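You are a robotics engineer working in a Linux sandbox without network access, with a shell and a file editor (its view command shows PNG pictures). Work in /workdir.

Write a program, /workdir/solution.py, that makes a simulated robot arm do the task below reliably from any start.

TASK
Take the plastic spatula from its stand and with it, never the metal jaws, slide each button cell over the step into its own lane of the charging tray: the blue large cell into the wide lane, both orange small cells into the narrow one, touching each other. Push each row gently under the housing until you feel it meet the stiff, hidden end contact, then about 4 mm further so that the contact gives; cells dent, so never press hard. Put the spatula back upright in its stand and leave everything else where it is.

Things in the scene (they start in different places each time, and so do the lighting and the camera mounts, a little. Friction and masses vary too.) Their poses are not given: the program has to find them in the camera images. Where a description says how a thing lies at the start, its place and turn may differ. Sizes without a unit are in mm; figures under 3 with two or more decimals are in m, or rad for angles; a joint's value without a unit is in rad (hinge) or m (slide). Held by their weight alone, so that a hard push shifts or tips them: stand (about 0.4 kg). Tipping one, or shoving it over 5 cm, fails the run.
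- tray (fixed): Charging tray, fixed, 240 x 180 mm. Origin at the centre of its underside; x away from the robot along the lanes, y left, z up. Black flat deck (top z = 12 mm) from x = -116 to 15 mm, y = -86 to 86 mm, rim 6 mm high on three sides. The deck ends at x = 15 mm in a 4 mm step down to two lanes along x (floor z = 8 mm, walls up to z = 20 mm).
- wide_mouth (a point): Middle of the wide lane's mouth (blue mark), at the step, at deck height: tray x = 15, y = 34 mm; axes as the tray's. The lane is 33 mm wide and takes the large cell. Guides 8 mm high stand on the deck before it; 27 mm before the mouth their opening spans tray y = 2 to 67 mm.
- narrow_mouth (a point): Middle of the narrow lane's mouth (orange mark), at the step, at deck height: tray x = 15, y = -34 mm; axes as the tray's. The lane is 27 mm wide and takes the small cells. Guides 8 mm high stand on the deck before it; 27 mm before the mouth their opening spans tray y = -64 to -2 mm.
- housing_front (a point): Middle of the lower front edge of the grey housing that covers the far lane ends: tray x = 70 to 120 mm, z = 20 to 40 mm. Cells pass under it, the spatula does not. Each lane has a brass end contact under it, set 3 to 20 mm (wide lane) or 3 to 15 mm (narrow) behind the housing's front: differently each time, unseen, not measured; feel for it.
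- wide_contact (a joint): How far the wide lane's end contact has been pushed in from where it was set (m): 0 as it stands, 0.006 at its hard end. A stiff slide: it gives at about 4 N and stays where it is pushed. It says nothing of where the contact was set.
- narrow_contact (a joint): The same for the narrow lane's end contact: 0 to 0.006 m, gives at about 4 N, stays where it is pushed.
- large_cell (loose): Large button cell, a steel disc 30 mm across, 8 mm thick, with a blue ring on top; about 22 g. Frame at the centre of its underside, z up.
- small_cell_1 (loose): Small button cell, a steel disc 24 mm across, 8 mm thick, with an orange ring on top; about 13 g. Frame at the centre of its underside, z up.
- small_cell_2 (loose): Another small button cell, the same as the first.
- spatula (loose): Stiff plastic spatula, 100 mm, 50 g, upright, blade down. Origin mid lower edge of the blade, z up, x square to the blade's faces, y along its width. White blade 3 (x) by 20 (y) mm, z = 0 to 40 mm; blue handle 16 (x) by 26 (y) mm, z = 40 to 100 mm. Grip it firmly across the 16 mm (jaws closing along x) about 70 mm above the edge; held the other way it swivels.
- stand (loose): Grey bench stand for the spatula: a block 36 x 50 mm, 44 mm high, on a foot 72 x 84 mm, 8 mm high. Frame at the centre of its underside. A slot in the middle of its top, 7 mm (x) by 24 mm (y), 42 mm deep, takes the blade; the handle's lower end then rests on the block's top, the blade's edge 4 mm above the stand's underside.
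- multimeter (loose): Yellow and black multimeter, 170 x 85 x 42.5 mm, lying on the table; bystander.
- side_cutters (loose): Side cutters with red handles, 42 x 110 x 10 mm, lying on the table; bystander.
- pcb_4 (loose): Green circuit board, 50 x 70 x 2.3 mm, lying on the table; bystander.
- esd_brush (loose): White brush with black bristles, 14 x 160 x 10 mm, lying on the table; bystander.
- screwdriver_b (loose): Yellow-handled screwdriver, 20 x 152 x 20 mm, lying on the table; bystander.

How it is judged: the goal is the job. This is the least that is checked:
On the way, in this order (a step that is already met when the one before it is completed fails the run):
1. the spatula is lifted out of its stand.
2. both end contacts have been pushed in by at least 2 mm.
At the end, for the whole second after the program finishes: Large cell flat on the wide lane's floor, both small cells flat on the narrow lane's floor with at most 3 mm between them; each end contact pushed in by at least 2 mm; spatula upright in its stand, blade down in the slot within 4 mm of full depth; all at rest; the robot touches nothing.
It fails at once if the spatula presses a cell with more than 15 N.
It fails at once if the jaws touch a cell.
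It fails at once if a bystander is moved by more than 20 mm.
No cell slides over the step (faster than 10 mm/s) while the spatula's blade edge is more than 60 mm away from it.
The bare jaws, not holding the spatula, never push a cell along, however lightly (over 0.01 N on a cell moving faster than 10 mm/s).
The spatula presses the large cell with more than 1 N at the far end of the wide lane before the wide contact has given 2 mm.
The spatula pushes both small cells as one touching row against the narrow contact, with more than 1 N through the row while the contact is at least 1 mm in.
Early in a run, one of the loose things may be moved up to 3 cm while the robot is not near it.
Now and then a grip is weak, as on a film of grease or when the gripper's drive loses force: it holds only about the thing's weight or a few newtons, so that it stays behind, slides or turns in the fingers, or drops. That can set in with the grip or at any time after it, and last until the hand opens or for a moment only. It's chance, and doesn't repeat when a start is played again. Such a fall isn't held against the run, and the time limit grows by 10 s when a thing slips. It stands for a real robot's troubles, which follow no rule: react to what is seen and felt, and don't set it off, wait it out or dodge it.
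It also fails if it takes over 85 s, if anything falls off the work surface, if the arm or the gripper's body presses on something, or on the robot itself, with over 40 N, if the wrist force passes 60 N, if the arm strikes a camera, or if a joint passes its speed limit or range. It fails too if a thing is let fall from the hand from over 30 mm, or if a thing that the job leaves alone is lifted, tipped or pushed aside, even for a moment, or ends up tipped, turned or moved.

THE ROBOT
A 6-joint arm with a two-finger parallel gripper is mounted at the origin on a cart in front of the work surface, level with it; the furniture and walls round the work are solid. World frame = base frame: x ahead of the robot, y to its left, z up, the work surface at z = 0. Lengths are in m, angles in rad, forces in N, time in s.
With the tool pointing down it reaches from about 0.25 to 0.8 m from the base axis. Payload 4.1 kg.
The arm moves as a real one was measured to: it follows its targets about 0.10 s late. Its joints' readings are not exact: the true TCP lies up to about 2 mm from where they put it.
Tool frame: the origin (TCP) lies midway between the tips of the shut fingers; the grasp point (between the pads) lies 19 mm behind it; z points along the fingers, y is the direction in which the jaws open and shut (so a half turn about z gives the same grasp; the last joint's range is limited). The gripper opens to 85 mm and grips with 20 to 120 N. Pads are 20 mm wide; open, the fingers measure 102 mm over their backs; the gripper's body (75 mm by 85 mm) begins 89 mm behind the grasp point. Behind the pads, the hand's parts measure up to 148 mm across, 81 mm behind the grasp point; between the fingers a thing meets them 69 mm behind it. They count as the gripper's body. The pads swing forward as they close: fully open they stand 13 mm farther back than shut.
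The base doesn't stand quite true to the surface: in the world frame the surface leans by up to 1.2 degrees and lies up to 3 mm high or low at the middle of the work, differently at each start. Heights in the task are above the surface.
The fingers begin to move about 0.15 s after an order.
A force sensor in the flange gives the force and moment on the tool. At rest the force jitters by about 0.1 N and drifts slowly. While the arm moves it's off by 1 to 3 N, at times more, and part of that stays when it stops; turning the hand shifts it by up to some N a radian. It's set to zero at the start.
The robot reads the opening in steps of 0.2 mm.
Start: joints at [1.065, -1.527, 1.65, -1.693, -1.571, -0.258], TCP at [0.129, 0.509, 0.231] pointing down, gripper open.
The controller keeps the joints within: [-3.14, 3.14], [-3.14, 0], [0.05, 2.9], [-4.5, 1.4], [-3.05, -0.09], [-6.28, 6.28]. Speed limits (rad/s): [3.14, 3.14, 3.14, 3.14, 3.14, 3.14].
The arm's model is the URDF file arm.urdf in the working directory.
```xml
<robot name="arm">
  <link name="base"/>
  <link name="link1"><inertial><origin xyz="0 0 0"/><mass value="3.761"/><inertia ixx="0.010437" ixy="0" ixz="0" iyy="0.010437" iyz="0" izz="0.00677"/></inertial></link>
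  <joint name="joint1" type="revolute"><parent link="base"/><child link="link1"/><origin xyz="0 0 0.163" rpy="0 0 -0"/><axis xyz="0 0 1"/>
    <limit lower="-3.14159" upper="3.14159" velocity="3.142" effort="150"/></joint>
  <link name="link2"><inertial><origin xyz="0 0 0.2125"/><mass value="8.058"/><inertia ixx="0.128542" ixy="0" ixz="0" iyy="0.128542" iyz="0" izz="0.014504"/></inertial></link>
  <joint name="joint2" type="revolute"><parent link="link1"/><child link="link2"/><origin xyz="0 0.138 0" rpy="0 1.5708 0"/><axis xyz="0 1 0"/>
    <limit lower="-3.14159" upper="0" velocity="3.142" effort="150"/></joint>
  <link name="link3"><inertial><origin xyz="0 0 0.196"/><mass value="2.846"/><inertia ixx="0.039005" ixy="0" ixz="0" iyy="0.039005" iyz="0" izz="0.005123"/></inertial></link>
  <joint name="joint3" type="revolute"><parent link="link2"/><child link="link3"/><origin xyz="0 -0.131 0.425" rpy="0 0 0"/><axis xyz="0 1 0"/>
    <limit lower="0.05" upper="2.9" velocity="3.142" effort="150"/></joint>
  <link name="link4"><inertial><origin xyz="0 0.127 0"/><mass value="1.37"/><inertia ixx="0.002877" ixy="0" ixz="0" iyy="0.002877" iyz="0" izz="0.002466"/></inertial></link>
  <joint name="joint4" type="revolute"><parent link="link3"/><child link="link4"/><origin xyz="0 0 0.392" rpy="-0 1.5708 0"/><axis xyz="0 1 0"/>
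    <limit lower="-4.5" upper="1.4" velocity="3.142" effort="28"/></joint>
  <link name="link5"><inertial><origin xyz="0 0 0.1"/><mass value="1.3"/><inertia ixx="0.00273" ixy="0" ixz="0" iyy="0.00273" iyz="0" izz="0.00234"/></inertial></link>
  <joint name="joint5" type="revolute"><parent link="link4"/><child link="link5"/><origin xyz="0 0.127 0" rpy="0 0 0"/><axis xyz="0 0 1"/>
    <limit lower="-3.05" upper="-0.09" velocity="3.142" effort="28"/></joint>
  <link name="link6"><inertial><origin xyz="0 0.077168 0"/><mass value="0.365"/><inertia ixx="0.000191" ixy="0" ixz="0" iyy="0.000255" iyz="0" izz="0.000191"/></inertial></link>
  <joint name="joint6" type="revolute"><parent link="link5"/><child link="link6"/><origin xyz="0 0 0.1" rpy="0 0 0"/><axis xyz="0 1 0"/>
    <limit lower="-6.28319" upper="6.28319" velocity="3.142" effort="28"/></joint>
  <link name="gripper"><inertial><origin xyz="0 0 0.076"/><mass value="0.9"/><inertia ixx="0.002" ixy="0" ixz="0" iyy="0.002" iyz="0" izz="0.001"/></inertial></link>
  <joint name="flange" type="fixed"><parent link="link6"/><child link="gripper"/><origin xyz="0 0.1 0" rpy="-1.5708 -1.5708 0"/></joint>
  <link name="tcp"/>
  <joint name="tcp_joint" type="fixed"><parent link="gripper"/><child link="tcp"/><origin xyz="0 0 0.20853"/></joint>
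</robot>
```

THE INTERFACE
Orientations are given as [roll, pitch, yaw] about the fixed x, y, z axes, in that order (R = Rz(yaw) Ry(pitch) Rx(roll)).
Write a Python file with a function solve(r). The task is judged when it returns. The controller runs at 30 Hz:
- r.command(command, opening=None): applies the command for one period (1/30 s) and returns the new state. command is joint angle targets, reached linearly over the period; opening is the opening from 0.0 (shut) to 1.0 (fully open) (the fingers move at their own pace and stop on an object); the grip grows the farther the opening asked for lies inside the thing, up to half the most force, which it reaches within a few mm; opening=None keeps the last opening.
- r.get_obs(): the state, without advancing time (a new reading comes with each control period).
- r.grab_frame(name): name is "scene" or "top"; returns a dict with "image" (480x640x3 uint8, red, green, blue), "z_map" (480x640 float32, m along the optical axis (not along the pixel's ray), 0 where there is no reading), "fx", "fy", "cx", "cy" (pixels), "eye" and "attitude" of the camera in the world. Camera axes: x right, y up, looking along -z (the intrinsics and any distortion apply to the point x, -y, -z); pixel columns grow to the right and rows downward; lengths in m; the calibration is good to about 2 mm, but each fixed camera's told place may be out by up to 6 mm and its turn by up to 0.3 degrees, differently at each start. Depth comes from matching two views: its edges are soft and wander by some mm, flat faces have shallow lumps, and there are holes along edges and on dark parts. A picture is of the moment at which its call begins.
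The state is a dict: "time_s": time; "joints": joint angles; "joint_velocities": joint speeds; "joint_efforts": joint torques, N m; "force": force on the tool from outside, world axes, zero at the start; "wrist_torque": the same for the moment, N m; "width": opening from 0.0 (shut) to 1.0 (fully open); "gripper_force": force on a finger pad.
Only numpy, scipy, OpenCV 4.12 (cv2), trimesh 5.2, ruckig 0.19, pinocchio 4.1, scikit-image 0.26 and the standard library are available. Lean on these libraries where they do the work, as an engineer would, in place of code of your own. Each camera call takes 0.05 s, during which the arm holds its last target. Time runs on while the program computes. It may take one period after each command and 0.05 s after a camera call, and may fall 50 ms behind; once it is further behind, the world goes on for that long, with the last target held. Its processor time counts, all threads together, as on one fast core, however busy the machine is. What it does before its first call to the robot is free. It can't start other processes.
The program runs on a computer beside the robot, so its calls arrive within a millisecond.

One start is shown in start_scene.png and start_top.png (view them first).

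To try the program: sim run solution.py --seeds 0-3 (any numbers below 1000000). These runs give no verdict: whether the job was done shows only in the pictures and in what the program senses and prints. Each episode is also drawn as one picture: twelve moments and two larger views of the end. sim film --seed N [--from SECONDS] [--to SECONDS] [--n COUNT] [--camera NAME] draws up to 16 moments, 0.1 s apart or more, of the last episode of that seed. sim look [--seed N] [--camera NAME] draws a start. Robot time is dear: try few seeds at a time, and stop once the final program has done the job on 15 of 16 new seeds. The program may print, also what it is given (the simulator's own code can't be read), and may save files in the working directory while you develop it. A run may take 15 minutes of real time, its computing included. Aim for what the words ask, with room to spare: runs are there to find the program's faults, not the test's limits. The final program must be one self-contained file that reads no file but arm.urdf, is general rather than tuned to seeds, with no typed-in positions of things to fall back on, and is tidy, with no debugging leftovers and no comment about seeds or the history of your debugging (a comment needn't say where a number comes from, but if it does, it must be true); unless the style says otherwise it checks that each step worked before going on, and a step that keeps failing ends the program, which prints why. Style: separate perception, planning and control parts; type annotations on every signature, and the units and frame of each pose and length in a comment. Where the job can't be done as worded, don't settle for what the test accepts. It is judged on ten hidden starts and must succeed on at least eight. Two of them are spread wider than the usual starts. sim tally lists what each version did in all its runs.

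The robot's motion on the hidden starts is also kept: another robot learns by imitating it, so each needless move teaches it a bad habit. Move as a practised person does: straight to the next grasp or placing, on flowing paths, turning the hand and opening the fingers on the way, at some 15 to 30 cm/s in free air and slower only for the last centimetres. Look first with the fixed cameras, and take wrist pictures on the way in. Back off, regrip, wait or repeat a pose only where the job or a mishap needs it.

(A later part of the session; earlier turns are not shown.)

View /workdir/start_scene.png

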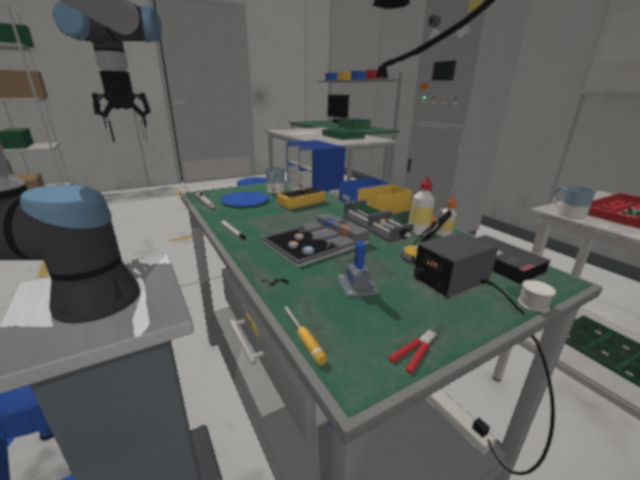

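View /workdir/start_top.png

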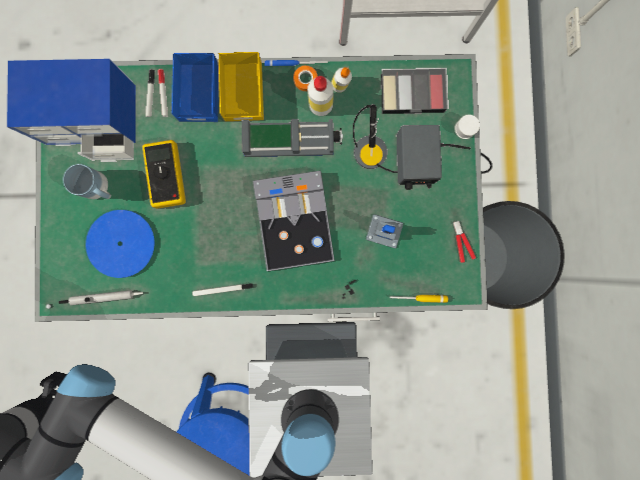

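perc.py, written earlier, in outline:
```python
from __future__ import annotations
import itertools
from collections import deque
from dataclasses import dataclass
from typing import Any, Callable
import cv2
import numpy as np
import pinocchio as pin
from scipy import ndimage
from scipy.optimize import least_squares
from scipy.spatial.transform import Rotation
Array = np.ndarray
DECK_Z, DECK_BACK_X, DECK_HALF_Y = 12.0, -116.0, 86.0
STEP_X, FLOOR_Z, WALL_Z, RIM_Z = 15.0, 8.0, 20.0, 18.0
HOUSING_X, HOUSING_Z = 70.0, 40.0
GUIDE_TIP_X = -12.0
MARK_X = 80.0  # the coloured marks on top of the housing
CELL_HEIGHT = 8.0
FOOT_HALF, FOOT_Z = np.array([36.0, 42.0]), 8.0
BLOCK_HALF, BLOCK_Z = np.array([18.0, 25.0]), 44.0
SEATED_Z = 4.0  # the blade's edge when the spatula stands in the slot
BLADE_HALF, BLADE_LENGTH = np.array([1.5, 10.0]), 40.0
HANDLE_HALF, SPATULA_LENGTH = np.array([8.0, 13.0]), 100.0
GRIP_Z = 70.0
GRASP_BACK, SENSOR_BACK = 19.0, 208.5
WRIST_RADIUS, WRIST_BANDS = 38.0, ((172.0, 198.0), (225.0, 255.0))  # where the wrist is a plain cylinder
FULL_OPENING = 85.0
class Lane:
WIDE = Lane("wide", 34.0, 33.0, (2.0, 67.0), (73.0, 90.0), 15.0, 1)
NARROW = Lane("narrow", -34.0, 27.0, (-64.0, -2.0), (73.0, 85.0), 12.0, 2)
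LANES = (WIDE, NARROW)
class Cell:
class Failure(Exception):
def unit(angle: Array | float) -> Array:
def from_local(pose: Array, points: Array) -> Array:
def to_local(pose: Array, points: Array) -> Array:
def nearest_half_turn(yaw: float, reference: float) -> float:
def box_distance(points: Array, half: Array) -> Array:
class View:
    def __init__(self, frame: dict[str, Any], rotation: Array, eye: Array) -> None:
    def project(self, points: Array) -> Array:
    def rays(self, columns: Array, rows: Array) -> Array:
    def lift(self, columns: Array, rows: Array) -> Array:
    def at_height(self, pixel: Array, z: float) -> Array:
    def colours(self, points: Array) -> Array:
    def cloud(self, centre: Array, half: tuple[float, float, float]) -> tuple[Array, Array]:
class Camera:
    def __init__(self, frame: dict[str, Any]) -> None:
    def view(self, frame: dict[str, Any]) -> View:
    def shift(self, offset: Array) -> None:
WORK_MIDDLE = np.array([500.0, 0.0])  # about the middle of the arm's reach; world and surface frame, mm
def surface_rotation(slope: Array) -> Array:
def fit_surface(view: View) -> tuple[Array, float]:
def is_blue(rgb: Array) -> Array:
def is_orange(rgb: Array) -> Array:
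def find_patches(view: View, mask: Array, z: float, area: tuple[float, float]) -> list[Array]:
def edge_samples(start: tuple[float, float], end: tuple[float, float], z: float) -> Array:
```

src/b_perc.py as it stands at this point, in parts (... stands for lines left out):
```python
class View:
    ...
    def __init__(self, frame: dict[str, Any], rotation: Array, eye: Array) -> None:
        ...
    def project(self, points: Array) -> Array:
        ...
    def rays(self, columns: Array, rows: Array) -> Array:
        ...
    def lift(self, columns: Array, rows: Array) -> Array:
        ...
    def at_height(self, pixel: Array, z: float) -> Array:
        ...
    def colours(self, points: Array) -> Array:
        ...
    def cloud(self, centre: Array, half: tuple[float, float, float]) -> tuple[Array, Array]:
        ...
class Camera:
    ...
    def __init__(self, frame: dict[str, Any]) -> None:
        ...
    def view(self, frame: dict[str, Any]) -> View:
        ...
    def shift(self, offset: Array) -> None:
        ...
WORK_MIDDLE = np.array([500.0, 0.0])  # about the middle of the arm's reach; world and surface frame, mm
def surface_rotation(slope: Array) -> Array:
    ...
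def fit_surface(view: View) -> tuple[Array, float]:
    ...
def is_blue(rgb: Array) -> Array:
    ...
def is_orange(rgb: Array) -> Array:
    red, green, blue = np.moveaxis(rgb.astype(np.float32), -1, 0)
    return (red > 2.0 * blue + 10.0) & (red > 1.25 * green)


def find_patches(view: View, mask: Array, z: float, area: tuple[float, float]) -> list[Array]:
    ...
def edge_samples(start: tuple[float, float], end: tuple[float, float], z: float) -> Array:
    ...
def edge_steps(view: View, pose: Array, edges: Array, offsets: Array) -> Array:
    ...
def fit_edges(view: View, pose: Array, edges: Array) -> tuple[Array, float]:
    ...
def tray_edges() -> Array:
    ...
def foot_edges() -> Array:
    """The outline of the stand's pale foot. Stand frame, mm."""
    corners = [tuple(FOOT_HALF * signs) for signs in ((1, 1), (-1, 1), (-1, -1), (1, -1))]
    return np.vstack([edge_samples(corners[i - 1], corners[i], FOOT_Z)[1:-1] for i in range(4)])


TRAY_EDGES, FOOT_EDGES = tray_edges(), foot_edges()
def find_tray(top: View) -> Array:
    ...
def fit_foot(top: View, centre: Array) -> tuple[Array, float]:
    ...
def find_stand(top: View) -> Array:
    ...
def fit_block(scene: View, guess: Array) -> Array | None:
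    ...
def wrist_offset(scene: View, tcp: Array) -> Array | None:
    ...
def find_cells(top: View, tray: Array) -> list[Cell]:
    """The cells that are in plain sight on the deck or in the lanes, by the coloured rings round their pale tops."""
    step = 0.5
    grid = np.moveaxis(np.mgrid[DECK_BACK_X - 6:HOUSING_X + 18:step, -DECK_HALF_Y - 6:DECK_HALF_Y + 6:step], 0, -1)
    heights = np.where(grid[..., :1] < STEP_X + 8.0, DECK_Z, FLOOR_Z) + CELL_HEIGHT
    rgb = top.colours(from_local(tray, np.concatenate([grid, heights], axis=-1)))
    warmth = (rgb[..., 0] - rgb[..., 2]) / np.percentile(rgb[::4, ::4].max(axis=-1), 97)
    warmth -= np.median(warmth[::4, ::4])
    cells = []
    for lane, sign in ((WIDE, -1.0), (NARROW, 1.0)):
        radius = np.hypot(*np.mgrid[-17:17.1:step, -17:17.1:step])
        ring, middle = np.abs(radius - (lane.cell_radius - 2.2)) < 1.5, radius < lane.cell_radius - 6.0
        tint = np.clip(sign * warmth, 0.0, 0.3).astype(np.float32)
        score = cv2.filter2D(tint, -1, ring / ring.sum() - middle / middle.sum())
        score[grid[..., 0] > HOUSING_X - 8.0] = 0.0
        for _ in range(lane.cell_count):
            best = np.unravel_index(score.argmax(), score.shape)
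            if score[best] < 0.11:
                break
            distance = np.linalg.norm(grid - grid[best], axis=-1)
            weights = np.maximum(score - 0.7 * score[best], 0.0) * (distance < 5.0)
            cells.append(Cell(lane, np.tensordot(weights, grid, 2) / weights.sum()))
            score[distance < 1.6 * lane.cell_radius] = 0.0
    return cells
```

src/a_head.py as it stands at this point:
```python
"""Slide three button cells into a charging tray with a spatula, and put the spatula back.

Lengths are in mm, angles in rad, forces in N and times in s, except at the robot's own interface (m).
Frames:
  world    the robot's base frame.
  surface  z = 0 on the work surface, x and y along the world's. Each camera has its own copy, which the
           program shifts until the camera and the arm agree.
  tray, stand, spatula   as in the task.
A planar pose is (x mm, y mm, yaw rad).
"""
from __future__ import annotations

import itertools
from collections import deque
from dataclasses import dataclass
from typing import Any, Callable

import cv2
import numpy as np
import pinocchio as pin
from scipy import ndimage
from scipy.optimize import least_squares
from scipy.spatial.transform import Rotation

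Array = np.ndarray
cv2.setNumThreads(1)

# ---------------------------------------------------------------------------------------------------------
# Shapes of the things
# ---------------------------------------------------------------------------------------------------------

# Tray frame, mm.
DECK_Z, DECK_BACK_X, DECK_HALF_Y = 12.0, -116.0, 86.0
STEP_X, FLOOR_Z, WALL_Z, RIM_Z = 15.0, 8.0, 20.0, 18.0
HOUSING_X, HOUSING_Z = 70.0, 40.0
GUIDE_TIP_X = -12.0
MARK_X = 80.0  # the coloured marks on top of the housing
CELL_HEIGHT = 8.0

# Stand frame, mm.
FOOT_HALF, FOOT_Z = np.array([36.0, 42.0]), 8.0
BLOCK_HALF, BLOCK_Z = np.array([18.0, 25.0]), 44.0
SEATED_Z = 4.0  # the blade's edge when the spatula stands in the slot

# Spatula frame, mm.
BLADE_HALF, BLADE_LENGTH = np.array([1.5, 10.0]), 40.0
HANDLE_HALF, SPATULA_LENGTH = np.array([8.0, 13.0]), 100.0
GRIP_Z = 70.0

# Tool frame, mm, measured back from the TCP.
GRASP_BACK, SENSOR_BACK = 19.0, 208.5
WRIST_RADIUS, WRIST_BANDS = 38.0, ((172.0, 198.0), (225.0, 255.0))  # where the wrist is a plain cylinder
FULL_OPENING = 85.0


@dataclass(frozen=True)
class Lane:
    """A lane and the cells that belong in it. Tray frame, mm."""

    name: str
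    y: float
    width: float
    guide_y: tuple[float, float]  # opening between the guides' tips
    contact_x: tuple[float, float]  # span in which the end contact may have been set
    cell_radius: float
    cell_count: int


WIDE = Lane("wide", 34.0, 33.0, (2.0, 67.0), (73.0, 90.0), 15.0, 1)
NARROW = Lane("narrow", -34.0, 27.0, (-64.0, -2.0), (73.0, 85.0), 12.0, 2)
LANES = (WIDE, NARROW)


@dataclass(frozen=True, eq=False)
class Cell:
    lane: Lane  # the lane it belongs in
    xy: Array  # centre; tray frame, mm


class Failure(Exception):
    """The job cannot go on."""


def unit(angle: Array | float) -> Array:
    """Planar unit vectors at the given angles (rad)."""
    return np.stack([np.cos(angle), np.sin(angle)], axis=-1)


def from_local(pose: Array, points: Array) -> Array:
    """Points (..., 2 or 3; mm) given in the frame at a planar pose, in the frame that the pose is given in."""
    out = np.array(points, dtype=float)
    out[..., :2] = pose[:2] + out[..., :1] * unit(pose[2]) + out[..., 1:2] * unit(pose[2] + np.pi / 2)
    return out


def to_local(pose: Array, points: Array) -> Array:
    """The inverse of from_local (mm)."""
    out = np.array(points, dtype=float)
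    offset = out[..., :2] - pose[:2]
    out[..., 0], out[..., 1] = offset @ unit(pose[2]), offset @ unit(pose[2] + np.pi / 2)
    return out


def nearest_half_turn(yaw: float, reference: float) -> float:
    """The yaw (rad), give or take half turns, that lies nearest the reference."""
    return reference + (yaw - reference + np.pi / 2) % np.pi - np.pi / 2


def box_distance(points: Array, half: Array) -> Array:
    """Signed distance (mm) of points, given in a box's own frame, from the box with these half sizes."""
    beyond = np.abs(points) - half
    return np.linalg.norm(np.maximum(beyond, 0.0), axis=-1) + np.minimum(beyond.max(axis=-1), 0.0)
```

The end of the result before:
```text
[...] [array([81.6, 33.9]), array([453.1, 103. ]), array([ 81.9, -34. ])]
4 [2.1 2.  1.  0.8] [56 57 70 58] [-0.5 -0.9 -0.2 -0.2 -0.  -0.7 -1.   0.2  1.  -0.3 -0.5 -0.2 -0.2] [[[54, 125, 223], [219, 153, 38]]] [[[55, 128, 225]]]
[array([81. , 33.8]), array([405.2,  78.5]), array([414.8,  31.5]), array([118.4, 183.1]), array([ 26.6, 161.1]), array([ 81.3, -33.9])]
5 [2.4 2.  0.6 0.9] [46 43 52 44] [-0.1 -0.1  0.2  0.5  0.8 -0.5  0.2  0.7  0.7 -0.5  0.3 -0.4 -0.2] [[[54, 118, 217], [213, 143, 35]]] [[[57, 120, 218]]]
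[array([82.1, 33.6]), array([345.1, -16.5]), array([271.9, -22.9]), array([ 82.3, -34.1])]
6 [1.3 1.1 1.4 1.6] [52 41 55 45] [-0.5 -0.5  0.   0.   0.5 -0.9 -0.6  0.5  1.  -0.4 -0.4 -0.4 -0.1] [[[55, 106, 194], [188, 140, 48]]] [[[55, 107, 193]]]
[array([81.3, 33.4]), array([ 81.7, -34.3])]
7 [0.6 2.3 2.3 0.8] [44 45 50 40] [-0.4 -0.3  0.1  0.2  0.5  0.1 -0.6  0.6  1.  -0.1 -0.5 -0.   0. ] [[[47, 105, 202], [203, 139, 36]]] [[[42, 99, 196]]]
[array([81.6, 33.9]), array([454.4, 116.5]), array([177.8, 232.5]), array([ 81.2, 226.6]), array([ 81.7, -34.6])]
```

```bash
cd /workdir; sed -i 's/^MARK_X = 80.0/MARK_X = 82.0/' src/a_head.py
python - <<'E'
p='src/b_perc.py';s=open(p).read()
s=s.replace('''    """The outline of the stand's pale foot. Stand frame, mm."""
    corners = [tuple(FOOT_HALF * signs)''','''    """The outline of the pale top of the stand's foot, a little inside its sides. Stand frame, mm."""
    corners = [tuple((FOOT_HALF - 1.3) * signs)''')
s=s.replace("(red > 2.0 * blue + 10.0) & (red > 1.25 * green)","(red > 1.9 * blue + 10.0) & (red > 1.05 * green)")
s=s.replace('''    step = 0.5
''','''    step = 1.0
''')
open(p,'w').write(s)
E
cat > src/c_plan.py <<'E'

# ---------------------------------------------------------------------------------------------------------
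# Planning (tray frame, mm)
# ---------------------------------------------------------------------------------------------------------

RUN_UP = 5.0  # gap left between blade and cell when the blade comes down
TURN_DRIFT = 0.35  # blade friction carries a cell outward in a turn, by this share of its radius per rad
GOOD_CLEARANCE, LEAST_CLEARANCE = 7.0, 2.0
MAP_ORIGIN = np.array([-160.0, -130.0])


@dataclass(frozen=True, eq=False)
class Push:
    """One stroke of the blade over the deck."""

    cell: Cell
    path: Array  # planar poses of the blade's edge, whose x axis points at the cell
    parks_at: Array | None  # where it leaves a cell that is only cleared out of the way; None: on into the lane


def clearance_map() -> Array:
    """Distance (mm) to the nearest rim, guide or lane wall, on a 1 mm grid that starts at MAP_ORIGIN."""
    x, y = np.mgrid[0:240, 0:260] + MAP_ORIGIN[:, None, None]
    free = (x > DECK_BACK_X) & (x < STEP_X) & (np.abs(y) < DECK_HALF_Y)
    free &= (x < GUIDE_TIP_X - 1) | (y > WIDE.guide_y[1] + 4) | (y < NARROW.guide_y[0] - 4)
    for lane in LANES:
        right, left = (np.interp(x, [GUIDE_TIP_X, STEP_X], [tip, lane.y + side * lane.width / 2.0])
                       for tip, side in zip(lane.guide_y, (-1, 1)))
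        free |= (x >= GUIDE_TIP_X - 1) & (y > right) & (y < left)
    return ndimage.distance_transform_edt(free)


CLEARANCE = clearance_map()


def wall_distance(points: Array) -> Array:
    """Distance (mm) from points (..., 2) to the tray's nearest raised part."""
    index = np.clip(np.rint(points - MAP_ORIGIN).astype(int), 0, np.array(CLEARANCE.shape) - 1)
    return CLEARANCE[index[..., 0], index[..., 1]]


class Strokes:
    """Candidate strokes for one cell: n tracks of its centre, and the heading the blade pushes in."""

    def __init__(self, cell: Cell, tracks: Array, headings: Array, penalty: Array | float = 0.0) -> None:
        """tracks (n, k, 2), mm; headings (n, k), rad; penalty (n), s."""
        radius = cell.lane.cell_radius
        behind = np.full(headings.shape[1], radius + BLADE_HALF[0])
        behind[0] += RUN_UP
        blade = tracks - behind[:, None] * unit(headings)
        ends = BLADE_HALF[1] * unit(headings + np.pi / 2)
        blade_room = np.minimum(wall_distance(blade + ends), wall_distance(blade - ends)).min(axis=1) - BLADE_HALF[0]
        # The cell may brush the guides, which lead it the right way, and may start out against a wall.
        cell_room = wall_distance(tracks) - radius
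        cell_room = (cell_room - np.minimum(cell_room[:, :1] - 2.0, 0.0)).min(axis=1) + 2.0
        room = np.minimum(blade_room, cell_room)
        cost = (np.linalg.norm(np.diff(tracks, axis=1), axis=2).sum(axis=1) / 50.0 - tracks[:, -1, 0] / 50.0
                + 0.5 * np.abs(np.diff(headings, axis=1)).sum(axis=1) + penalty)
        keep = room >= LEAST_CLEARANCE
        self.cell, self.room, self.cost = cell, room[keep], cost[keep]
        self.tracks, self.headings, self.blade, self._ends = tracks[keep], headings[keep], blade[keep], ends[keep]
        self._gaps: dict[Cell, Array] = {}

    def gap_to(self, other: Cell) -> Array:
        """How closely (mm) each stroke's cell or blade passes another cell."""
        if other not in self._gaps:
            cell_gap = np.linalg.norm(self.tracks - other.xy, axis=2) - self.cell.lane.cell_radius
            cell_gap -= other.lane.cell_radius
            cell_gap -= np.minimum(cell_gap[:, :1] - LEAST_CLEARANCE - 0.5, 0.0)  # they may start side by side
            offset = other.xy - self.blade
            along = np.clip((offset * self._ends).sum(axis=2, keepdims=True) / BLADE_HALF[1] ** 2, -1.0, 1.0)
            blade_gap = np.linalg.norm(offset - along * self._ends, axis=2) - other.lane.cell_radius - BLADE_HALF[0]
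            self._gaps[other] = np.minimum(cell_gap, blade_gap).min(axis=1)
        return self._gaps[other]

    def costs(self, others: list[Cell]) -> Array:
        """Cost (s) of each stroke among other cells: its time, raised as it gets tight; infinite if it collides."""
        room = np.min([self.room] + [self.gap_to(other) for other in others], axis=0)
        tightness = np.maximum(GOOD_CLEARANCE - room, 0.0)
        return np.where(room >= LEAST_CLEARANCE, self.cost + 0.3 * tightness ** 2, np.inf)

    def path(self, index: int) -> Array:
        return np.column_stack([self.blade[index], self.headings[index]])


def lane_strokes(cell: Cell) -> Strokes:
    """Strokes of a turn, a straight and a turn that leave the cell heading straight into its lane."""
    lead, middle, bend = (grid.ravel() for grid in np.meshgrid(
        np.radians([0.0, -30.0, 30.0, -60.0, 60.0]), np.radians(np.arange(-120.0, 121.0, 4.0)), [14.0, 28.0]))
    share = np.linspace(0.0, 1.0, 9)

    def turn(start: Array, end: Array) -> tuple[Array, Array]:
        headings = start[:, None] + (end - start)[:, None] * share
        change, mean = np.diff(headings, axis=1)[..., None], (headings[:, 1:] + headings[:, :-1]) / 2.0
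        steps = (bend[:, None, None] * np.abs(change) * unit(mean)
                 - TURN_DRIFT * cell.lane.cell_radius * change * unit(mean + np.pi / 2))
        return steps, headings[:, 1:]

    first, first_headings = turn(middle + lead, middle)
    last, last_headings = turn(middle, np.zeros_like(middle))
    across = cell.lane.y - cell.xy[1] - first[..., 1].sum(axis=1) - last[..., 1].sum(axis=1)
    length = np.clip(across * np.sin(middle) / (np.sin(middle) ** 2 + 1e-9), 0.0, 170.0)
    miss = np.abs(across - length * np.sin(middle))
    straight = np.repeat((length[:, None] * unit(middle) / 14.0)[:, None], 14, axis=1)
    steps = np.concatenate([np.zeros((len(middle), 2, 2)), first, straight, last, np.zeros((len(middle), 6, 2))], 1)
    turned_at = cell.xy[0] + steps[..., 0].sum(axis=1)
    steps[:, -6:, 0] = np.maximum(GUIDE_TIP_X - turned_at, 0.0)[:, None] / 6.0
    headings = np.column_stack([middle + lead, middle + lead, first_headings, np.repeat(middle[:, None], 14, axis=1),
                                last_headings, np.zeros((len(middle), 6))])
    keep = (miss < 6.0) & (turned_at <= max(0.0, cell.xy[0]))
    penalty = 0.15 * miss ** 2 + 0.3 * np.abs(middle) * 14.0 / bend + 0.5 * np.abs(lead)
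    return Strokes(cell, cell.xy + np.cumsum(steps[keep], axis=1), headings[keep], penalty[keep])


def parking_strokes(cell: Cell) -> Strokes:
    """Short straight strokes that leave the cell somewhere else on the open deck."""
    heading, length = (grid.ravel() for grid in np.meshgrid(np.radians(np.arange(-180.0, 180.0, 22.5)), [16.0, 32.0]))
    share = np.append(0.0, np.linspace(0.0, 1.0, 8))
    tracks = cell.xy + (length[:, None] * share)[..., None] * unit(heading)[:, None]
    keep = tracks[:, -1, 0] < GUIDE_TIP_X - 5.0
    return Strokes(cell, tracks[keep], np.repeat(heading[keep, None], len(share), axis=1),
                   2.5 + tracks[keep, -1, 0] / 50.0 + 0.2 * np.abs(heading[keep]))


def best_order(strokes: list[Strokes]) -> tuple[float, list[Push]]:
    """The cheapest way (cost, s) to bring every cell into its lane with one stroke each."""
    best: tuple[float, list[Push]] = (np.inf, [])
    for order in itertools.permutations(strokes):
        total, pushes = 0.0, []
        for place, options in enumerate(order):
            costs = options.costs([later.cell for later in order[place + 1:]])
            total += costs.min(initial=np.inf)
            if total >= best[0]:
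                break
            pushes.append(Push(options.cell, options.path(int(costs.argmin())), None))
        else:
            best = (total, pushes)
    return best


def plan_pushes(cells: list[Cell]) -> list[Push]:
    """Strokes that bring the cells on the deck into their lanes, first clearing one aside if that pays."""
    strokes = [lane_strokes(cell) for cell in cells]
    best = best_order(strokes)
    unhindered = sum(options.costs([]).min(initial=12.0) for options in strokes)
    if best[0] < min(unhindered + 3.5, 6.0 * len(cells)):
        return best[1]
    fallback: tuple[float, list[Push]] = (np.inf, [])
    for moved in cells:
        rest = [options for options in strokes if options.cell is not moved]
        parking = parking_strokes(moved)
        for index, cost in enumerate(parking.costs([options.cell for options in rest])):
            if cost < 6.0:
                parked = Cell(moved.lane, parking.tracks[index, -1])
                park = Push(moved, parking.path(index), parked.xy)
                total, pushes = best_order(rest + [lane_strokes(parked)])
                best = min(best, (cost + total, [park] + pushes), key=lambda plan: plan[0])
                spread = min([wall_distance(parked.xy)] + [np.linalg.norm(parked.xy - o.cell.xy) / 2 for o in rest])
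                fallback = min(fallback, (cost - spread, [park]), key=lambda plan: plan[0])
    if not best[1] and not fallback[1]:
        raise Failure("the cells lie where the blade cannot get at them")
    return best[1] or fallback[1]

E
cat src/a_head.py src/b_perc.py src/c_plan.py > perc.py
cat > tp.py <<'E'
from perc import *
import time,sys
rng=np.random.default_rng(0);ims=[];T=[];st={'ok':0,'park':0,'fall':0,'fail':0}
dist=float(sys.argv[1])
for i in range(120):
    while 1:
        P=np.c_[rng.uniform(-83,-42,3),rng.permutation([-48,0,48])+rng.uniform(-7,7,3)]
        P[rng.integers(3)]+=unit(rng.uniform(0,6.3))*dist
        R=np.array([15,12,12])
        if all(np.linalg.norm(P[a]-P[b])>R[a]+R[b]+2 for a,b in((0,1),(0,2),(1,2))) and np.all(wall_distance(P)>R): break
    cells=[Cell(l,p) for l,p in zip((WIDE,NARROW,NARROW),P)]
    t=time.time()
    try: pl=plan_pushes(cells)
    except Failure: pl=[]
    T.append(time.time()-t);k='fail' if not pl else 'fall' if len(pl)==1 else 'park' if len(pl)==4 else 'ok';st[k]+=1
    if len(ims)<24 and (k!='ok' or (dist==0 and P[0,1]<20 and i%2)):
        im=cv2.resize(np.dstack([(CLEARANCE>0)[::-1,::-1].astype(np.uint8)*255]*3),None,fx=1.5,fy=1.5);px=lambda p:(int((129.5-p[1])*1.5),int((79.5-p[0])*1.5))
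        for c in cells: cv2.circle(im,px(c.xy),int(c.lane.cell_radius*1.5),(255,0,0) if c.lane is WIDE else (0,140,255),-1)
        for j,p in enumerate(pl):
            for b in p.path: cv2.line(im,px(b[:2]+10*unit(b[2]+1.57)),px(b[:2]-10*unit(b[2]+1.57)),[(0,0,255),(0,160,0),(200,0,200),(0,0,0)][j])
        ims.append(im[60:310,50:340])
print(st,np.median(T),max(T))
ims+=[ims[0]*0]*(24-len(ims))
cv2.imwrite(sys.argv[2],np.vstack([np.hstack(ims[i:i+6]) for i in range(0,24,6)]))
E
export OMP_NUM_THREADS=1; python tp.py 0 o1.png; python tp.py 28 o2.png
```

View /workdir/o1.png

View /workdir/o2.png

```text
{'ok': 119, 'park': 1, 'fall': 0, 'fail': 0} 0.01048266887664795 0.3004775047302246
{'ok': 102, 'park': 5, 'fall': 13, 'fail': 0} 0.009771585464477539 0.22565817832946777
```

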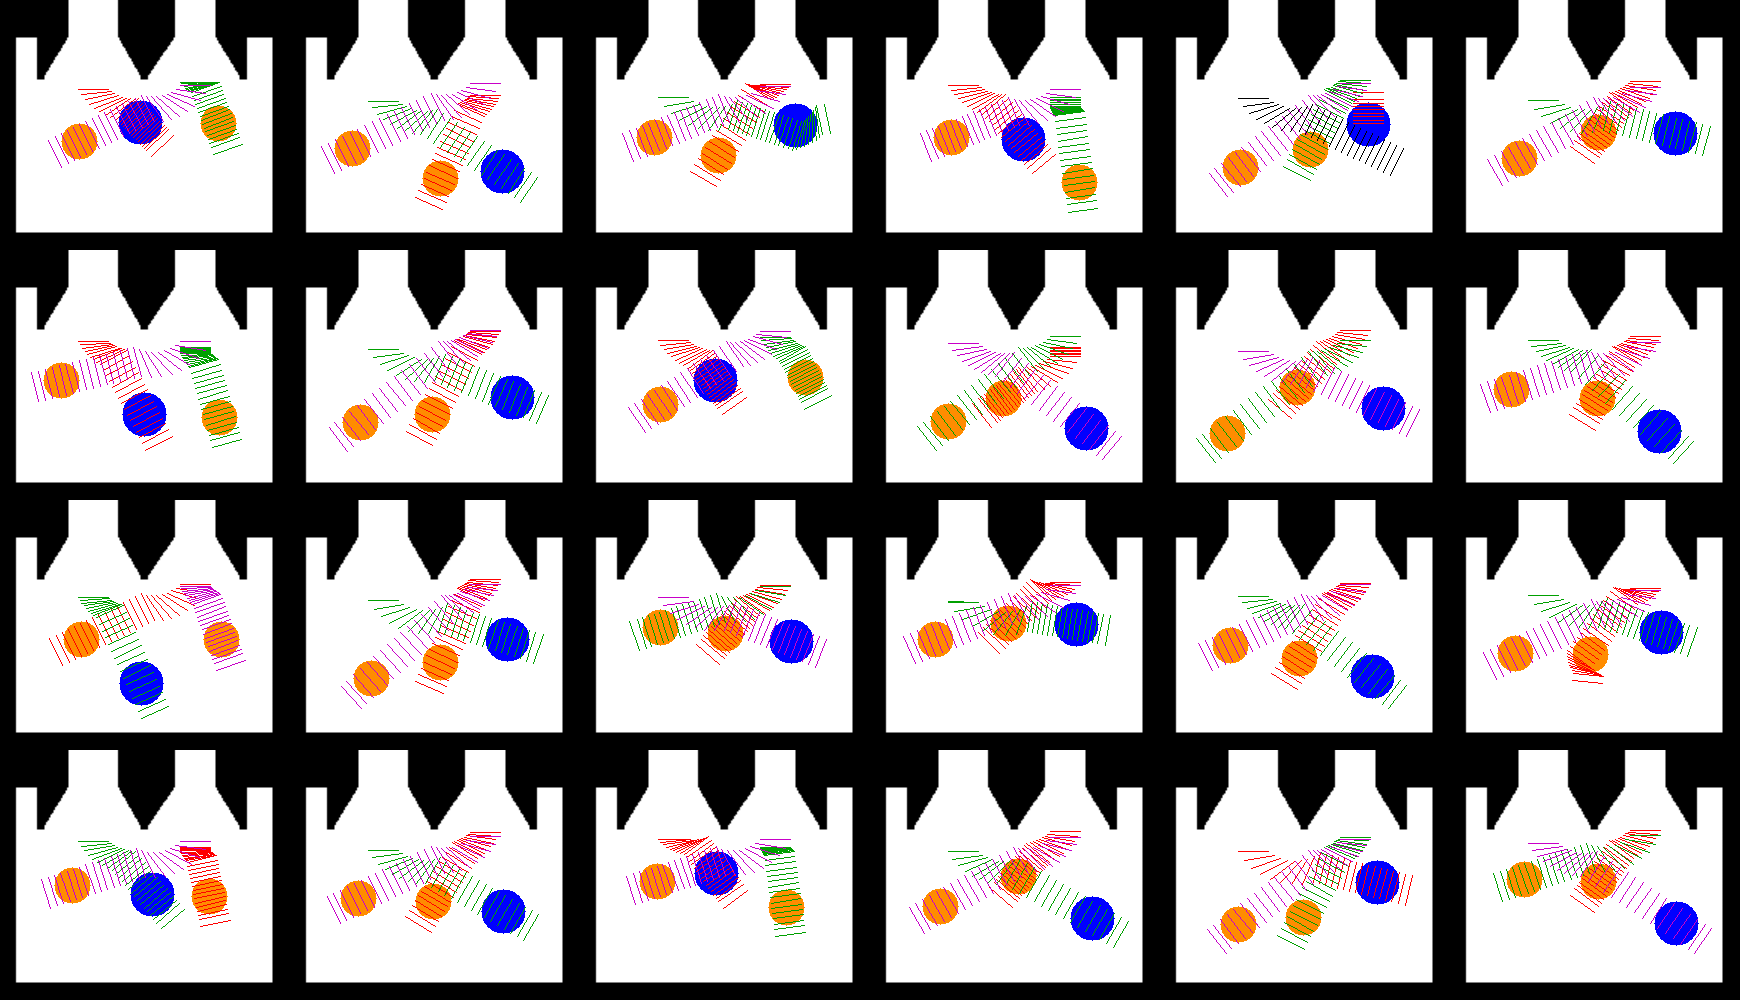

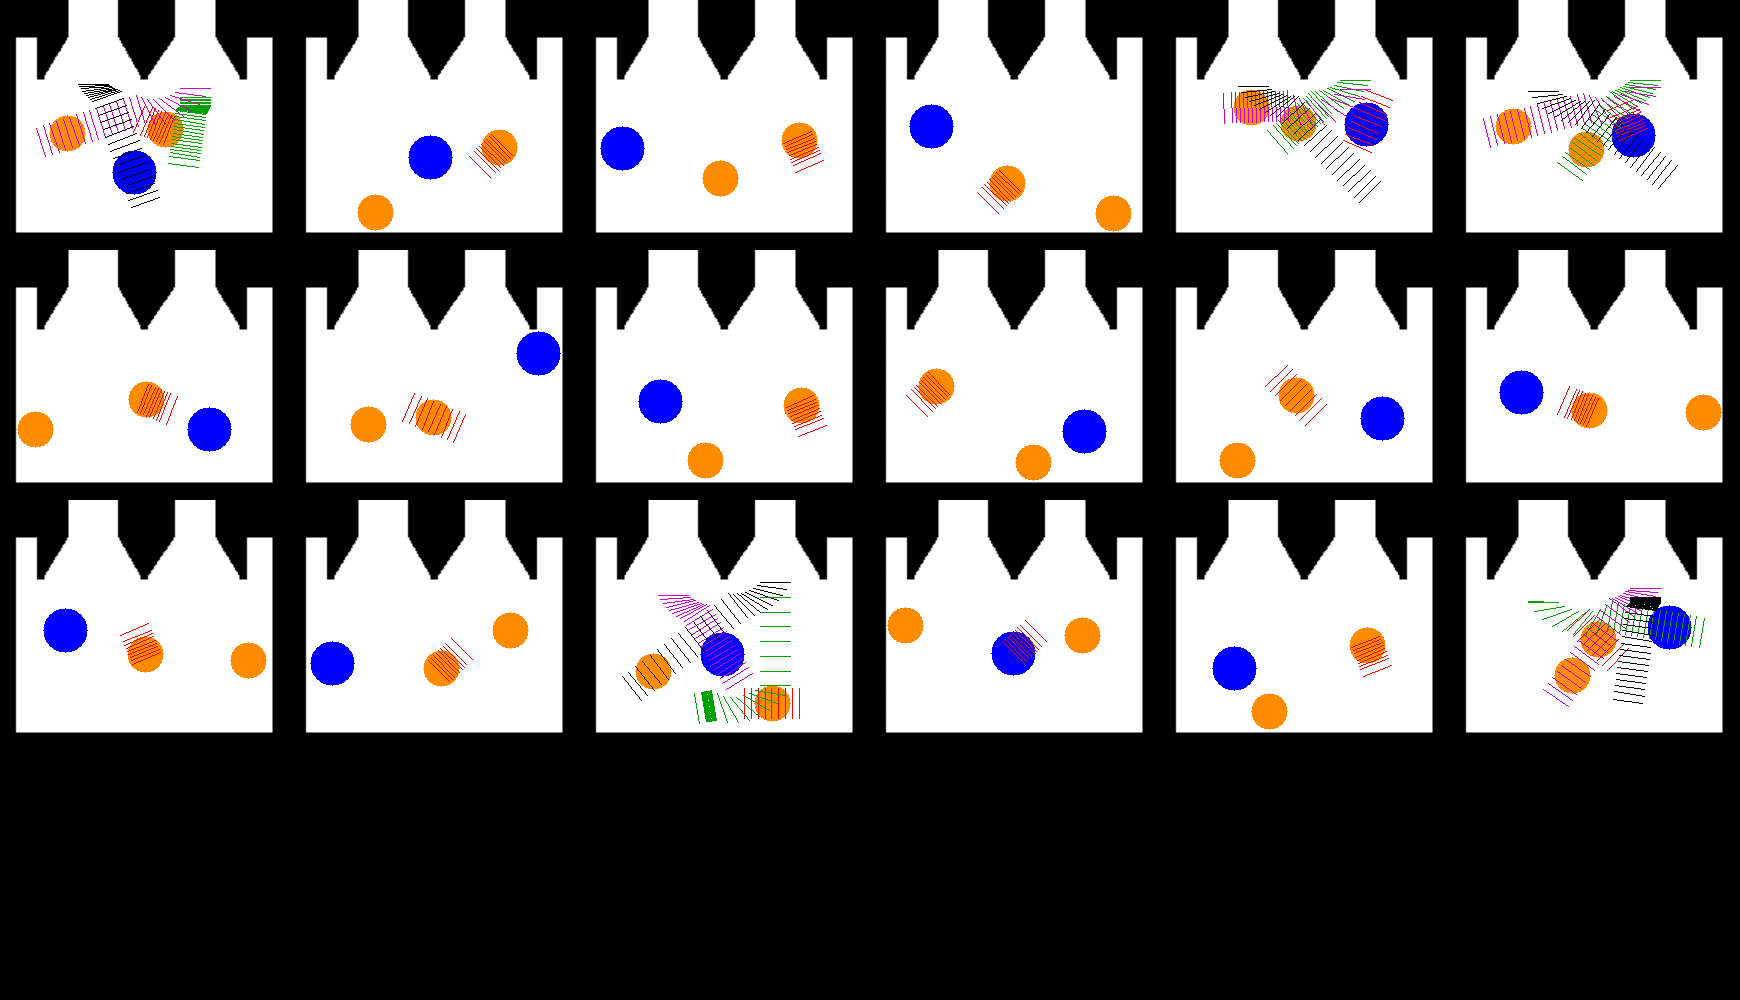

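```bash
cd /workdir; python - <<'E'
p='src/c_plan.py';s=open(p).read()
s=s.replace('''penalty: Array | float = 0.0) -> None:
        """tracks (n, k, 2), mm; headings (n, k), rad; penalty (n), s."""''','''penalty: Array, aside: Array) -> None:
        """tracks (n, k, 2), mm; headings (n, k), rad; penalty (n), s; aside (n): blade left of the cell, mm."""''')
s=s.replace("blade = tracks - behind[:, None] * unit(headings)\n","blade = tracks - behind[:, None] * unit(headings) + aside[:, None, None] * unit(headings + np.pi / 2)\n")
s=s.replace("headings[keep], penalty[keep])","headings[keep], penalty[keep],\n                   np.zeros(keep.sum()))")
a=s.index("def parking_strokes");b=s.index("def best_order")
s=s[:a]+'''def parking_strokes(cell: Cell) -> Strokes:
    """Short straight strokes that leave the cell elsewhere on the open deck; off-centre ones for a cell at the rim."""
    at_rim = wall_distance(cell.xy) < cell.lane.cell_radius + 12.0
    heading, length, aside = (grid.ravel() for grid in np.meshgrid(
        np.radians(np.arange(-180.0, 180.0, 10.0 if at_rim else 22.5)), [16.0, 32.0], [-5.0, 5.0] if at_rim else [0.0]))
    share = np.append(0.0, np.linspace(0.0, 1.0, 8))
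    tracks = cell.xy + (length[:, None] * share)[..., None] * unit(heading)[:, None]
    keep = tracks[:, -1, 0] < GUIDE_TIP_X - 5.0
    return Strokes(cell, tracks[keep], np.repeat(heading[keep, None], len(share), axis=1),
                   2.5 + tracks[keep, -1, 0] / 50.0 + 0.2 * np.abs(heading[keep]), aside[keep])


'''+s[b:]
a=s.index("def plan_pushes")
s=s[:a]+'''def plan_pushes(cells: list[Cell]) -> list[Push]:
    """Strokes that bring the cells on the deck into their lanes, first clearing one aside if that pays.

    Where even that is not enough, a single stroke that moves a hemmed-in cell toward open deck.
    """
    strokes = [lane_strokes(cell) for cell in cells]
    best = best_order(strokes)
    if best[0] < min(sum(options.costs([]).min(initial=np.inf) for options in strokes) + 3.5, 6.0 * len(cells)):
        return best[1]
    loosening: tuple[float, list[Push]] = (0.0, [])
    for moved in [options.cell for options in strokes if not len(options.cost)] or cells:
        rest = [options for options in strokes if options.cell is not moved]
        others = [options.cell for options in rest]
        parking = parking_strokes(moved)
        costs = parking.costs(others)
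        for index in np.flatnonzero(np.isfinite(costs)):
            parked = Cell(moved.lane, parking.tracks[index, -1])
            park = Push(moved, parking.path(index), parked.xy)
            total, pushes = best_order(rest + [lane_strokes(parked)])
            best = min(best, (costs[index] + total, [park] + pushes), key=lambda plan: plan[0])
            gain = elbow_room(parked, others) - elbow_room(moved, others)
            loosening = max(loosening, (gain / costs[index], [park]), key=lambda plan: plan[0])
    if not best[1] and not loosening[1]:
        raise Failure("the cells lie where the blade cannot get at them")
    return best[1] or loosening[1]

'''
s=s.replace("def best_order",'''def elbow_room(cell: Cell, others: list[Cell]) -> float:
    """Distance (mm) from a cell's centre to the nearest wall or other cell."""
    return min([float(wall_distance(cell.xy))]
               + [float(np.linalg.norm(cell.xy - other.xy)) - other.lane.cell_radius for other in others])


def best_order''')
open(p,'w').write(s)
E
cat src/a_head.py src/b_perc.py src/c_plan.py > perc.py; export OMP_NUM_THREADS=1; python tp.py 0 o1.png; python tp.py 28 o2.png
cat > src/d_arm.py <<'E'

# ---------------------------------------------------------------------------------------------------------
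# Control
# ---------------------------------------------------------------------------------------------------------

PERIOD = 1.0 / 30.0
Guard = Callable[[], bool]


def hand_rotation(yaw: float, tilt: float) -> Array:
    """Tool axes in the surface frame: jaws closing along the yaw, fingers down but for a tilt about that line (rad)."""
    return Rotation.from_euler("xz", [tilt, yaw]).as_matrix() @ np.array([[0.0, 1, 0], [1, 0, 0], [0, 0, -1]])


class Arm:
    """Streams hand poses (TCP x, y, z in the surface frame, mm; yaw, tilt, rad) to the robot.

    Straight moves pass through a smoothing window, so that one flows into the next until settle() is called.
    """

    WINDOW = np.hanning(13)[1:-1] / np.hanning(13).sum()

    def __init__(self, robot: Any, model: pin.Model, slope: Array) -> None:
        self._robot, self._model, self._data = robot, model, model.createData()
        self._tcp = model.getFrameId("tcp")
        self._axes = surface_rotation(slope)
        self._middle = np.array([*WORK_MIDDLE, 0.0])
        self.state: dict[str, Any] = robot.get_obs()
        self._joints = np.array(self.state["joints"])
        self._opening = FULL_OPENING
        self._loads: deque[Array] = deque(maxlen=5)  # force (N) and moment (N mm) in the surface frame
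        self._zero = np.zeros(6)
        # The hand starts square to the base; this turn to the surface's axes fades out during the first move.
        position, rotation = self._forward(self._joints)
        self.goal = np.array([*position, np.arctan2(rotation[1, 1], rotation[0, 1]), 0.0])
        self._lean = pin.log3(rotation @ hand_rotation(self.goal[3], 0.0).T)
        self._queue = deque([self.goal] * len(self.WINDOW), maxlen=len(self.WINDOW))

    def _forward(self, joints: Array) -> tuple[Array, Array]:
        """TCP position (mm) and tool axes in the surface frame."""
        pin.framesForwardKinematics(self._model, self._data, joints)
        placement = self._data.oMf[self._tcp]
        return (self._axes.T @ (placement.translation * 1000.0 - self._middle) + self._middle,
                self._axes.T @ placement.rotation)

    def _inverse(self, pose: Array) -> Array:
        """Joint angles for a hand pose, next to the last ones commanded."""
        joints = self._joints.copy()
        wanted = pin.exp3(self._lean) @ hand_rotation(pose[3], pose[4])
        for _ in range(3):
            position, rotation = self._forward(joints)
            error = np.concatenate([self._axes @ (pose[:3] - position) / 1000.0,
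                                    self._axes @ pin.log3(wanted @ rotation.T)])
            jacobian = pin.computeFrameJacobian(self._model, self._data, joints, self._tcp, pin.LOCAL_WORLD_ALIGNED)
            joints += np.linalg.solve(jacobian.T @ jacobian + 1e-6 * np.eye(6), jacobian.T @ error)
        if (np.any(np.abs(joints - self._joints) > 0.95 * self._model.velocityLimit * PERIOD)
                or np.any(joints < self._model.lowerPositionLimit) or np.any(joints > self._model.upperPositionLimit)):
            raise Failure("a pose is out of the arm's reach")
        return joints

    def _step(self) -> None:
        self._queue.append(self.goal)
        self._lean = self._lean * 0.9
        self._joints = self._inverse(self.WINDOW @ np.array(self._queue))
        self.state = self._robot.command(self._joints, self._opening / FULL_OPENING)
        self._loads.append(np.concatenate([self._axes.T @ self.state["force"],
                                           self._axes.T @ self.state["wrist_torque"] * 1000.0]))

    def pose(self) -> Array:
        """The hand pose that the joints read."""
        position, rotation = self._forward(np.asarray(self.state["joints"]))
        yaw = nearest_half_turn(np.arctan2(rotation[1, 1], rotation[0, 1]), self._queue[0][3])
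        return np.array([*position, yaw, np.arcsin(rotation[:2, 2] @ unit(yaw + np.pi / 2))])

    def width(self) -> float:
        """The gap between the pads, mm."""
        return self.state["width"] * FULL_OPENING

    def set_opening(self, opening: float) -> None:
        """Order an opening (mm); the fingers move during the moves that follow."""
        self._opening = opening

    def tare(self) -> None:
        self._zero = np.mean(self._loads, axis=0)

    def tip_force(self, beyond_tcp: float) -> Array:
        """Force (surface frame, N) since tare() on a point some mm below the upright hand's TCP.

        Its level part is taken from the moment, which is much less noisy than the force reading.
        """
        load = self._loads[-1] - self._zero
        lever = SENSOR_BACK + beyond_tcp
        return np.array([-load[4] / lever, load[3] / lever, load[2]])

    def follow(self, poses: Array, speed: float, guard: Guard | None = None, turn_rate: float = 1.8) -> bool:
        """Go through hand poses at a speed (mm/s) and turn rate (rad/s). False if the guard ended the move."""
        poses = np.vstack([self.goal, poses])
        steps = np.diff(poses, axis=0)
        times = np.append(0.0, np.cumsum(np.max([np.linalg.norm(steps[:, :3], axis=1) / speed,
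                                                 np.abs(steps[:, 3]) / turn_rate,
                                                 np.abs(steps[:, 4]) / (turn_rate / 2.0)], axis=0) + 1e-9))
        for time in np.linspace(0.0, times[-1], int(np.ceil(times[-1] / PERIOD)) + 1)[1:]:
            self.goal = np.array([np.interp(time, times, column) for column in poses.T])
            self._step()
            if guard is not None and guard():
                return False
        return True

    def settle(self, guard: Guard | None = None, periods: int = 12) -> bool:
        """Let the arm come to rest at its goal. False if the guard ended the wait."""
        for _ in range(periods):
            self._step()
            if guard is not None and guard():
                return False
        return True

    def halt(self) -> None:
        """Drop what is left of the move and stay where the arm is."""
        self.goal = self.pose()
        self._queue.extend([self.goal] * len(self.WINDOW))
        self._step()

E
cat > exp2_tail.py <<'E'
import pickle,os
MODEL=pin.buildModelFromUrdf('arm.urdf')
class Rec:
    def __init__(s,r): s.r=r;s.log=[];s.fr=[];s.arm=None;s.tag=''
    def get_obs(s): return s.r.get_obs()
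    def command(s,q,o=None):
        st=s.r.command(q,o); s.log.append((st,s.arm.pose() if s.arm else None)); return st
    def grab_frame(s,n):
        p=s.arm.pose() if s.arm else None; t=s.r.get_obs()['time_s']; f=s.r.grab_frame(n); s.fr.append((n,t,p,f,s.tag)); return f
def solve(r0):
    np.set_printoptions(precision=2,suppress=True)
    r=Rec(r0); info={}
    try: run(r,info)
    finally: pickle.dump((r.log,r.fr,info),open(f'd2/n{int(r.fr[0][3]["eye"][0]*1e5)}.pkl','wb'))
def run(r,info):
    ft,fs=r.grab_frame('top'),r.grab_frame('scene'); ct,cs=Camera(ft),Camera(fs)
    T=ct.view(ft); tray=find_tray(T); stand=find_stand(T); c0=find_cells(T,tray)
    b=fit_block(cs.view(fs),stand); cs.shift(stand[:2]-b[:2])
    arm=Arm(r,MODEL,(ct.slope+cs.slope)/2); r.arm=arm
    arm.set_opening(48)
    yaw=stand[2]
    arm.follow([[*stand[:2],160,yaw,0]],300); arm.follow([[*stand[:2],120,yaw,0]],130)
    p=arm.pose(); S=cs.view(r.grab_frame('scene')); e=wrist_offset(S,p[:3]); b=fit_block(S,stand)
    print('t',arm.state['time_s'],'wrist',e,'block moved',b-stand, p)
    if np.linalg.norm(b[:2]-stand[:2])>3: stand=b;yaw=b[2]
    for x in(tray,stand): x[:2]-=e
    ct.shift(-e);cs.shift(-e); info.update(ct=ct,cs=cs,tray=tray,stand=stand)
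    arm.follow([[*stand[:2],105,yaw,0],[*stand[:2],55,yaw,0]],120); arm.settle(periods=6)
    arm.set_opening(0); arm.settle(periods=8)
    T=ct.view(r.grab_frame('top')); cells=find_cells(T,tray); print([c.xy for c in c0],[c.xy for c in cells]); plan=plan_pushes(cells)
    arm.settle(periods=16); print('width',arm.width(),arm.state['gripper_force']);r.grab_frame('scene')
    arm.follow([[*stand[:2],115,yaw,0]],120)
    drop=51; n=0
    def H(x,y,th,z): return [*from_local(tray,[x,y]),z+drop,tray[2]+th,0]
    for i,push in enumerate(plan):
        s=push.path[0]; lane=push.cell.lane
        arm.follow([H(*s,50 if i==0 else 36)],250 if i==0 else 150)
        if i==0:
            arm.follow([H(*s,17)],90); arm.settle(periods=10); r.grab_frame('scene'); arm.settle(periods=3); arm.tare()
            ok=arm.follow([H(*s,5)],6,lambda:arm.tip_force(drop)[2]>2.0); z=arm.pose()[2]; arm.halt()
            print('touch',ok,z-12-51); drop=z-12
        arm.follow([H(*s,13.5)],70)
        arm.settle(periods=10);r.grab_frame('scene');arm.tare()
        arm.follow([H(*q,13.5) for q in push.path],50,turn_rate=1.3)
        if push.parks_at is None:
            arm.settle(periods=12);r.grab_frame('scene')
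            arm.follow([H(-5,lane.y,0,13.5),H(15,lane.y,0,13.5)],40)
            n+=lane is NARROW
            if lane is NARROW and n==1:
                arm.follow([H(19.5,lane.y,0,13.5),H(27,lane.y,0,11.5),H(40,lane.y,0,11.5)],40)
            else:
                row=2*lane.cell_radius*lane.cell_count+1.5
                if lane is WIDE: arm.follow([H(19.5,lane.y,0,13.5),H(27,lane.y,0,11.5),H(73-row-6,lane.y,0,11.5)],40)
                arm.tare();z=11.5 if lane is WIDE else 13.5
                ok=arm.follow([H(lane.contact_x[1]-row+6,lane.y,0,z)],12,lambda:-arm.tip_force(drop)[:2]@unit(tray[2])>2)
                x=to_local(tray,arm.pose()[:2])[0]; print(lane.name,ok,'contact',x+row,arm.state['time_s'])
                arm.follow([H(x+4.3,lane.y,0,z)],8)
        arm.settle();r.grab_frame('scene');r.grab_frame('top');print(arm.tip_force(drop))
        g=to_local(tray,arm.goal[:2])
        arm.follow([H(g[0]-3,g[1],arm.goal[3]-tray[2],arm.goal[2]-drop)],40)
        arm.follow([[*arm.goal[:2],drop+(36 if i<len(plan)-1 else 65),arm.goal[3],0]],120)
    arm.follow([[*stand[:2],51+68,yaw,0]],250); arm.follow([[*stand[:2],51+50,yaw,0]],80);arm.settle();r.grab_frame('scene');r.grab_frame('top');arm.settle(periods=4);arm.tare()
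    g=lambda:arm.tip_force(51)[2]>3
    ok=arm.follow([[*stand[:2],51+38,yaw,0]],20,g) and arm.follow([[*stand[:2],58,yaw,0]],60,g) and arm.follow([[*stand[:2],50,yaw,0]],10,g)
    arm.halt();print('seat',ok,arm.pose()[2]-55)
    arm.set_opening(48);arm.settle(periods=12);arm.follow([[*stand[:2],140,yaw,0]],150);arm.settle();r.grab_frame('scene')
E
cat src/a_head.py src/b_perc.py src/c_plan.py src/d_arm.py > perc.py; (cat perc.py; cat exp2_tail.py) | sed 's/info.update(ct=ct,cs=cs,/info.update(ct=ct.__dict__,cs=cs.__dict__,/' > exp2.py; sim run exp2.py --seeds 0-2
```

```text
{'ok': 119, 'park': 1, 'fall': 0, 'fail': 0} 0.010210752487182617 0.3310723304748535
{'ok': 102, 'park': 15, 'fall': 0, 'fail': 3} 0.010472774505615234 0.23560619354248047
seed 0: ran (36.18 s, 0.06 s of it while the program computed)
  peaks (forces smoothed over 0.04 s; joint_speed as a share of its limit): {'wrist_N': 9.57, 'joint_speed': 0.43}
  printed:
    t 2.9667 wrist [3.47 1.05] block moved [ 0.33 -0.07 -0.01] [ 487.82 -141.03  149.68    0.13   -0.  ]
    [array([-51.4 ,  45.79]), array([-81.44, -46.59]), array([-58.32,   2.52])] [array([-51.39,  45.78]), array([-81.44, -46.59]), array([-58.32,   2.52])]
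    width 14.551522248243558 60.0976699590683
    touch False -0.7811939609716845
    wide False contact 87.67246089810347 14.5
    [-5.66  1.27  1.03]
    [ 0.06  0.07 -0.15]
    narrow False contact 85.47104517651499 28.3333
    [-5.61  1.24  1.2 ]
    seat False 0.04308294384819078
seed 1: ran (37.12 s)
  peaks (forces smoothed over 0.04 s; joint_speed as a share of its limit): {'wrist_N': 9.22, 'joint_speed': 0.45}
  printed:
    t 3.1333 wrist [-4.55  6.06] block moved [-0.71 -0.07 -0.01] [ 445.23 -226.55  149.65   -0.01   -0.  ]
    [array([-79.76, -45.71]), array([-50.74,  -1.01]), array([-53.38,  51.62])] [array([-79.76, -45.71]), array([-50.73,  -1.01]), array([-53.37,  51.63])]
    width 14.337529274004682 60.37064552307129
    touch False -1.1768787612024738
    [ 0.06  0.03 -0.01]
    narrow False contact 79.48915842500554 20.5
    [-5.53 -1.16  0.27]
    wide False contact 79.36323013404909 28.8333
    [-5.57 -1.12  0.65]
    seat False 0.07429994937446338
seed 2: ran (35.01 s, 0.06 s of it while the program computed)
  peaks (forces smoothed over 0.04 s; joint_speed as a share of its limit): {'wrist_N': 9.63, 'joint_speed': 0.4}
  printed:
    t 3.0667 wrist [3.5 2.6] block moved [-0.4  -0.15  0.01] [ 453.78 -199.74  149.69    0.31   -0.  ]
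    [array([-60.32,  46.79]), array([-73.13,  -5.82]), array([-48.02, -42.65])] [array([-60.31,  46.8 ]), array([-73.14,  -5.82]), array([-48.02, -42.65])]
    width 14.337529274004682 60.26134014129639
    touch False -0.8968524705051948
    wide False contact 83.68661987004751 14.3
    [-5.56  1.07  0.84]
    [-0.06  0.04 -0.51]
    narrow False contact 83.02080353567429 27.2667
    [-5.58  1.03  1.1 ]
    seat False 0.10553774666785642
seed 0 drawn, picture: /workdir/pics/film_14_0.png
seed 1 drawn, picture: /workdir/pics/film_14_1.png
seed 2 drawn, picture: /workdir/pics/film_14_2.png
3 run
```

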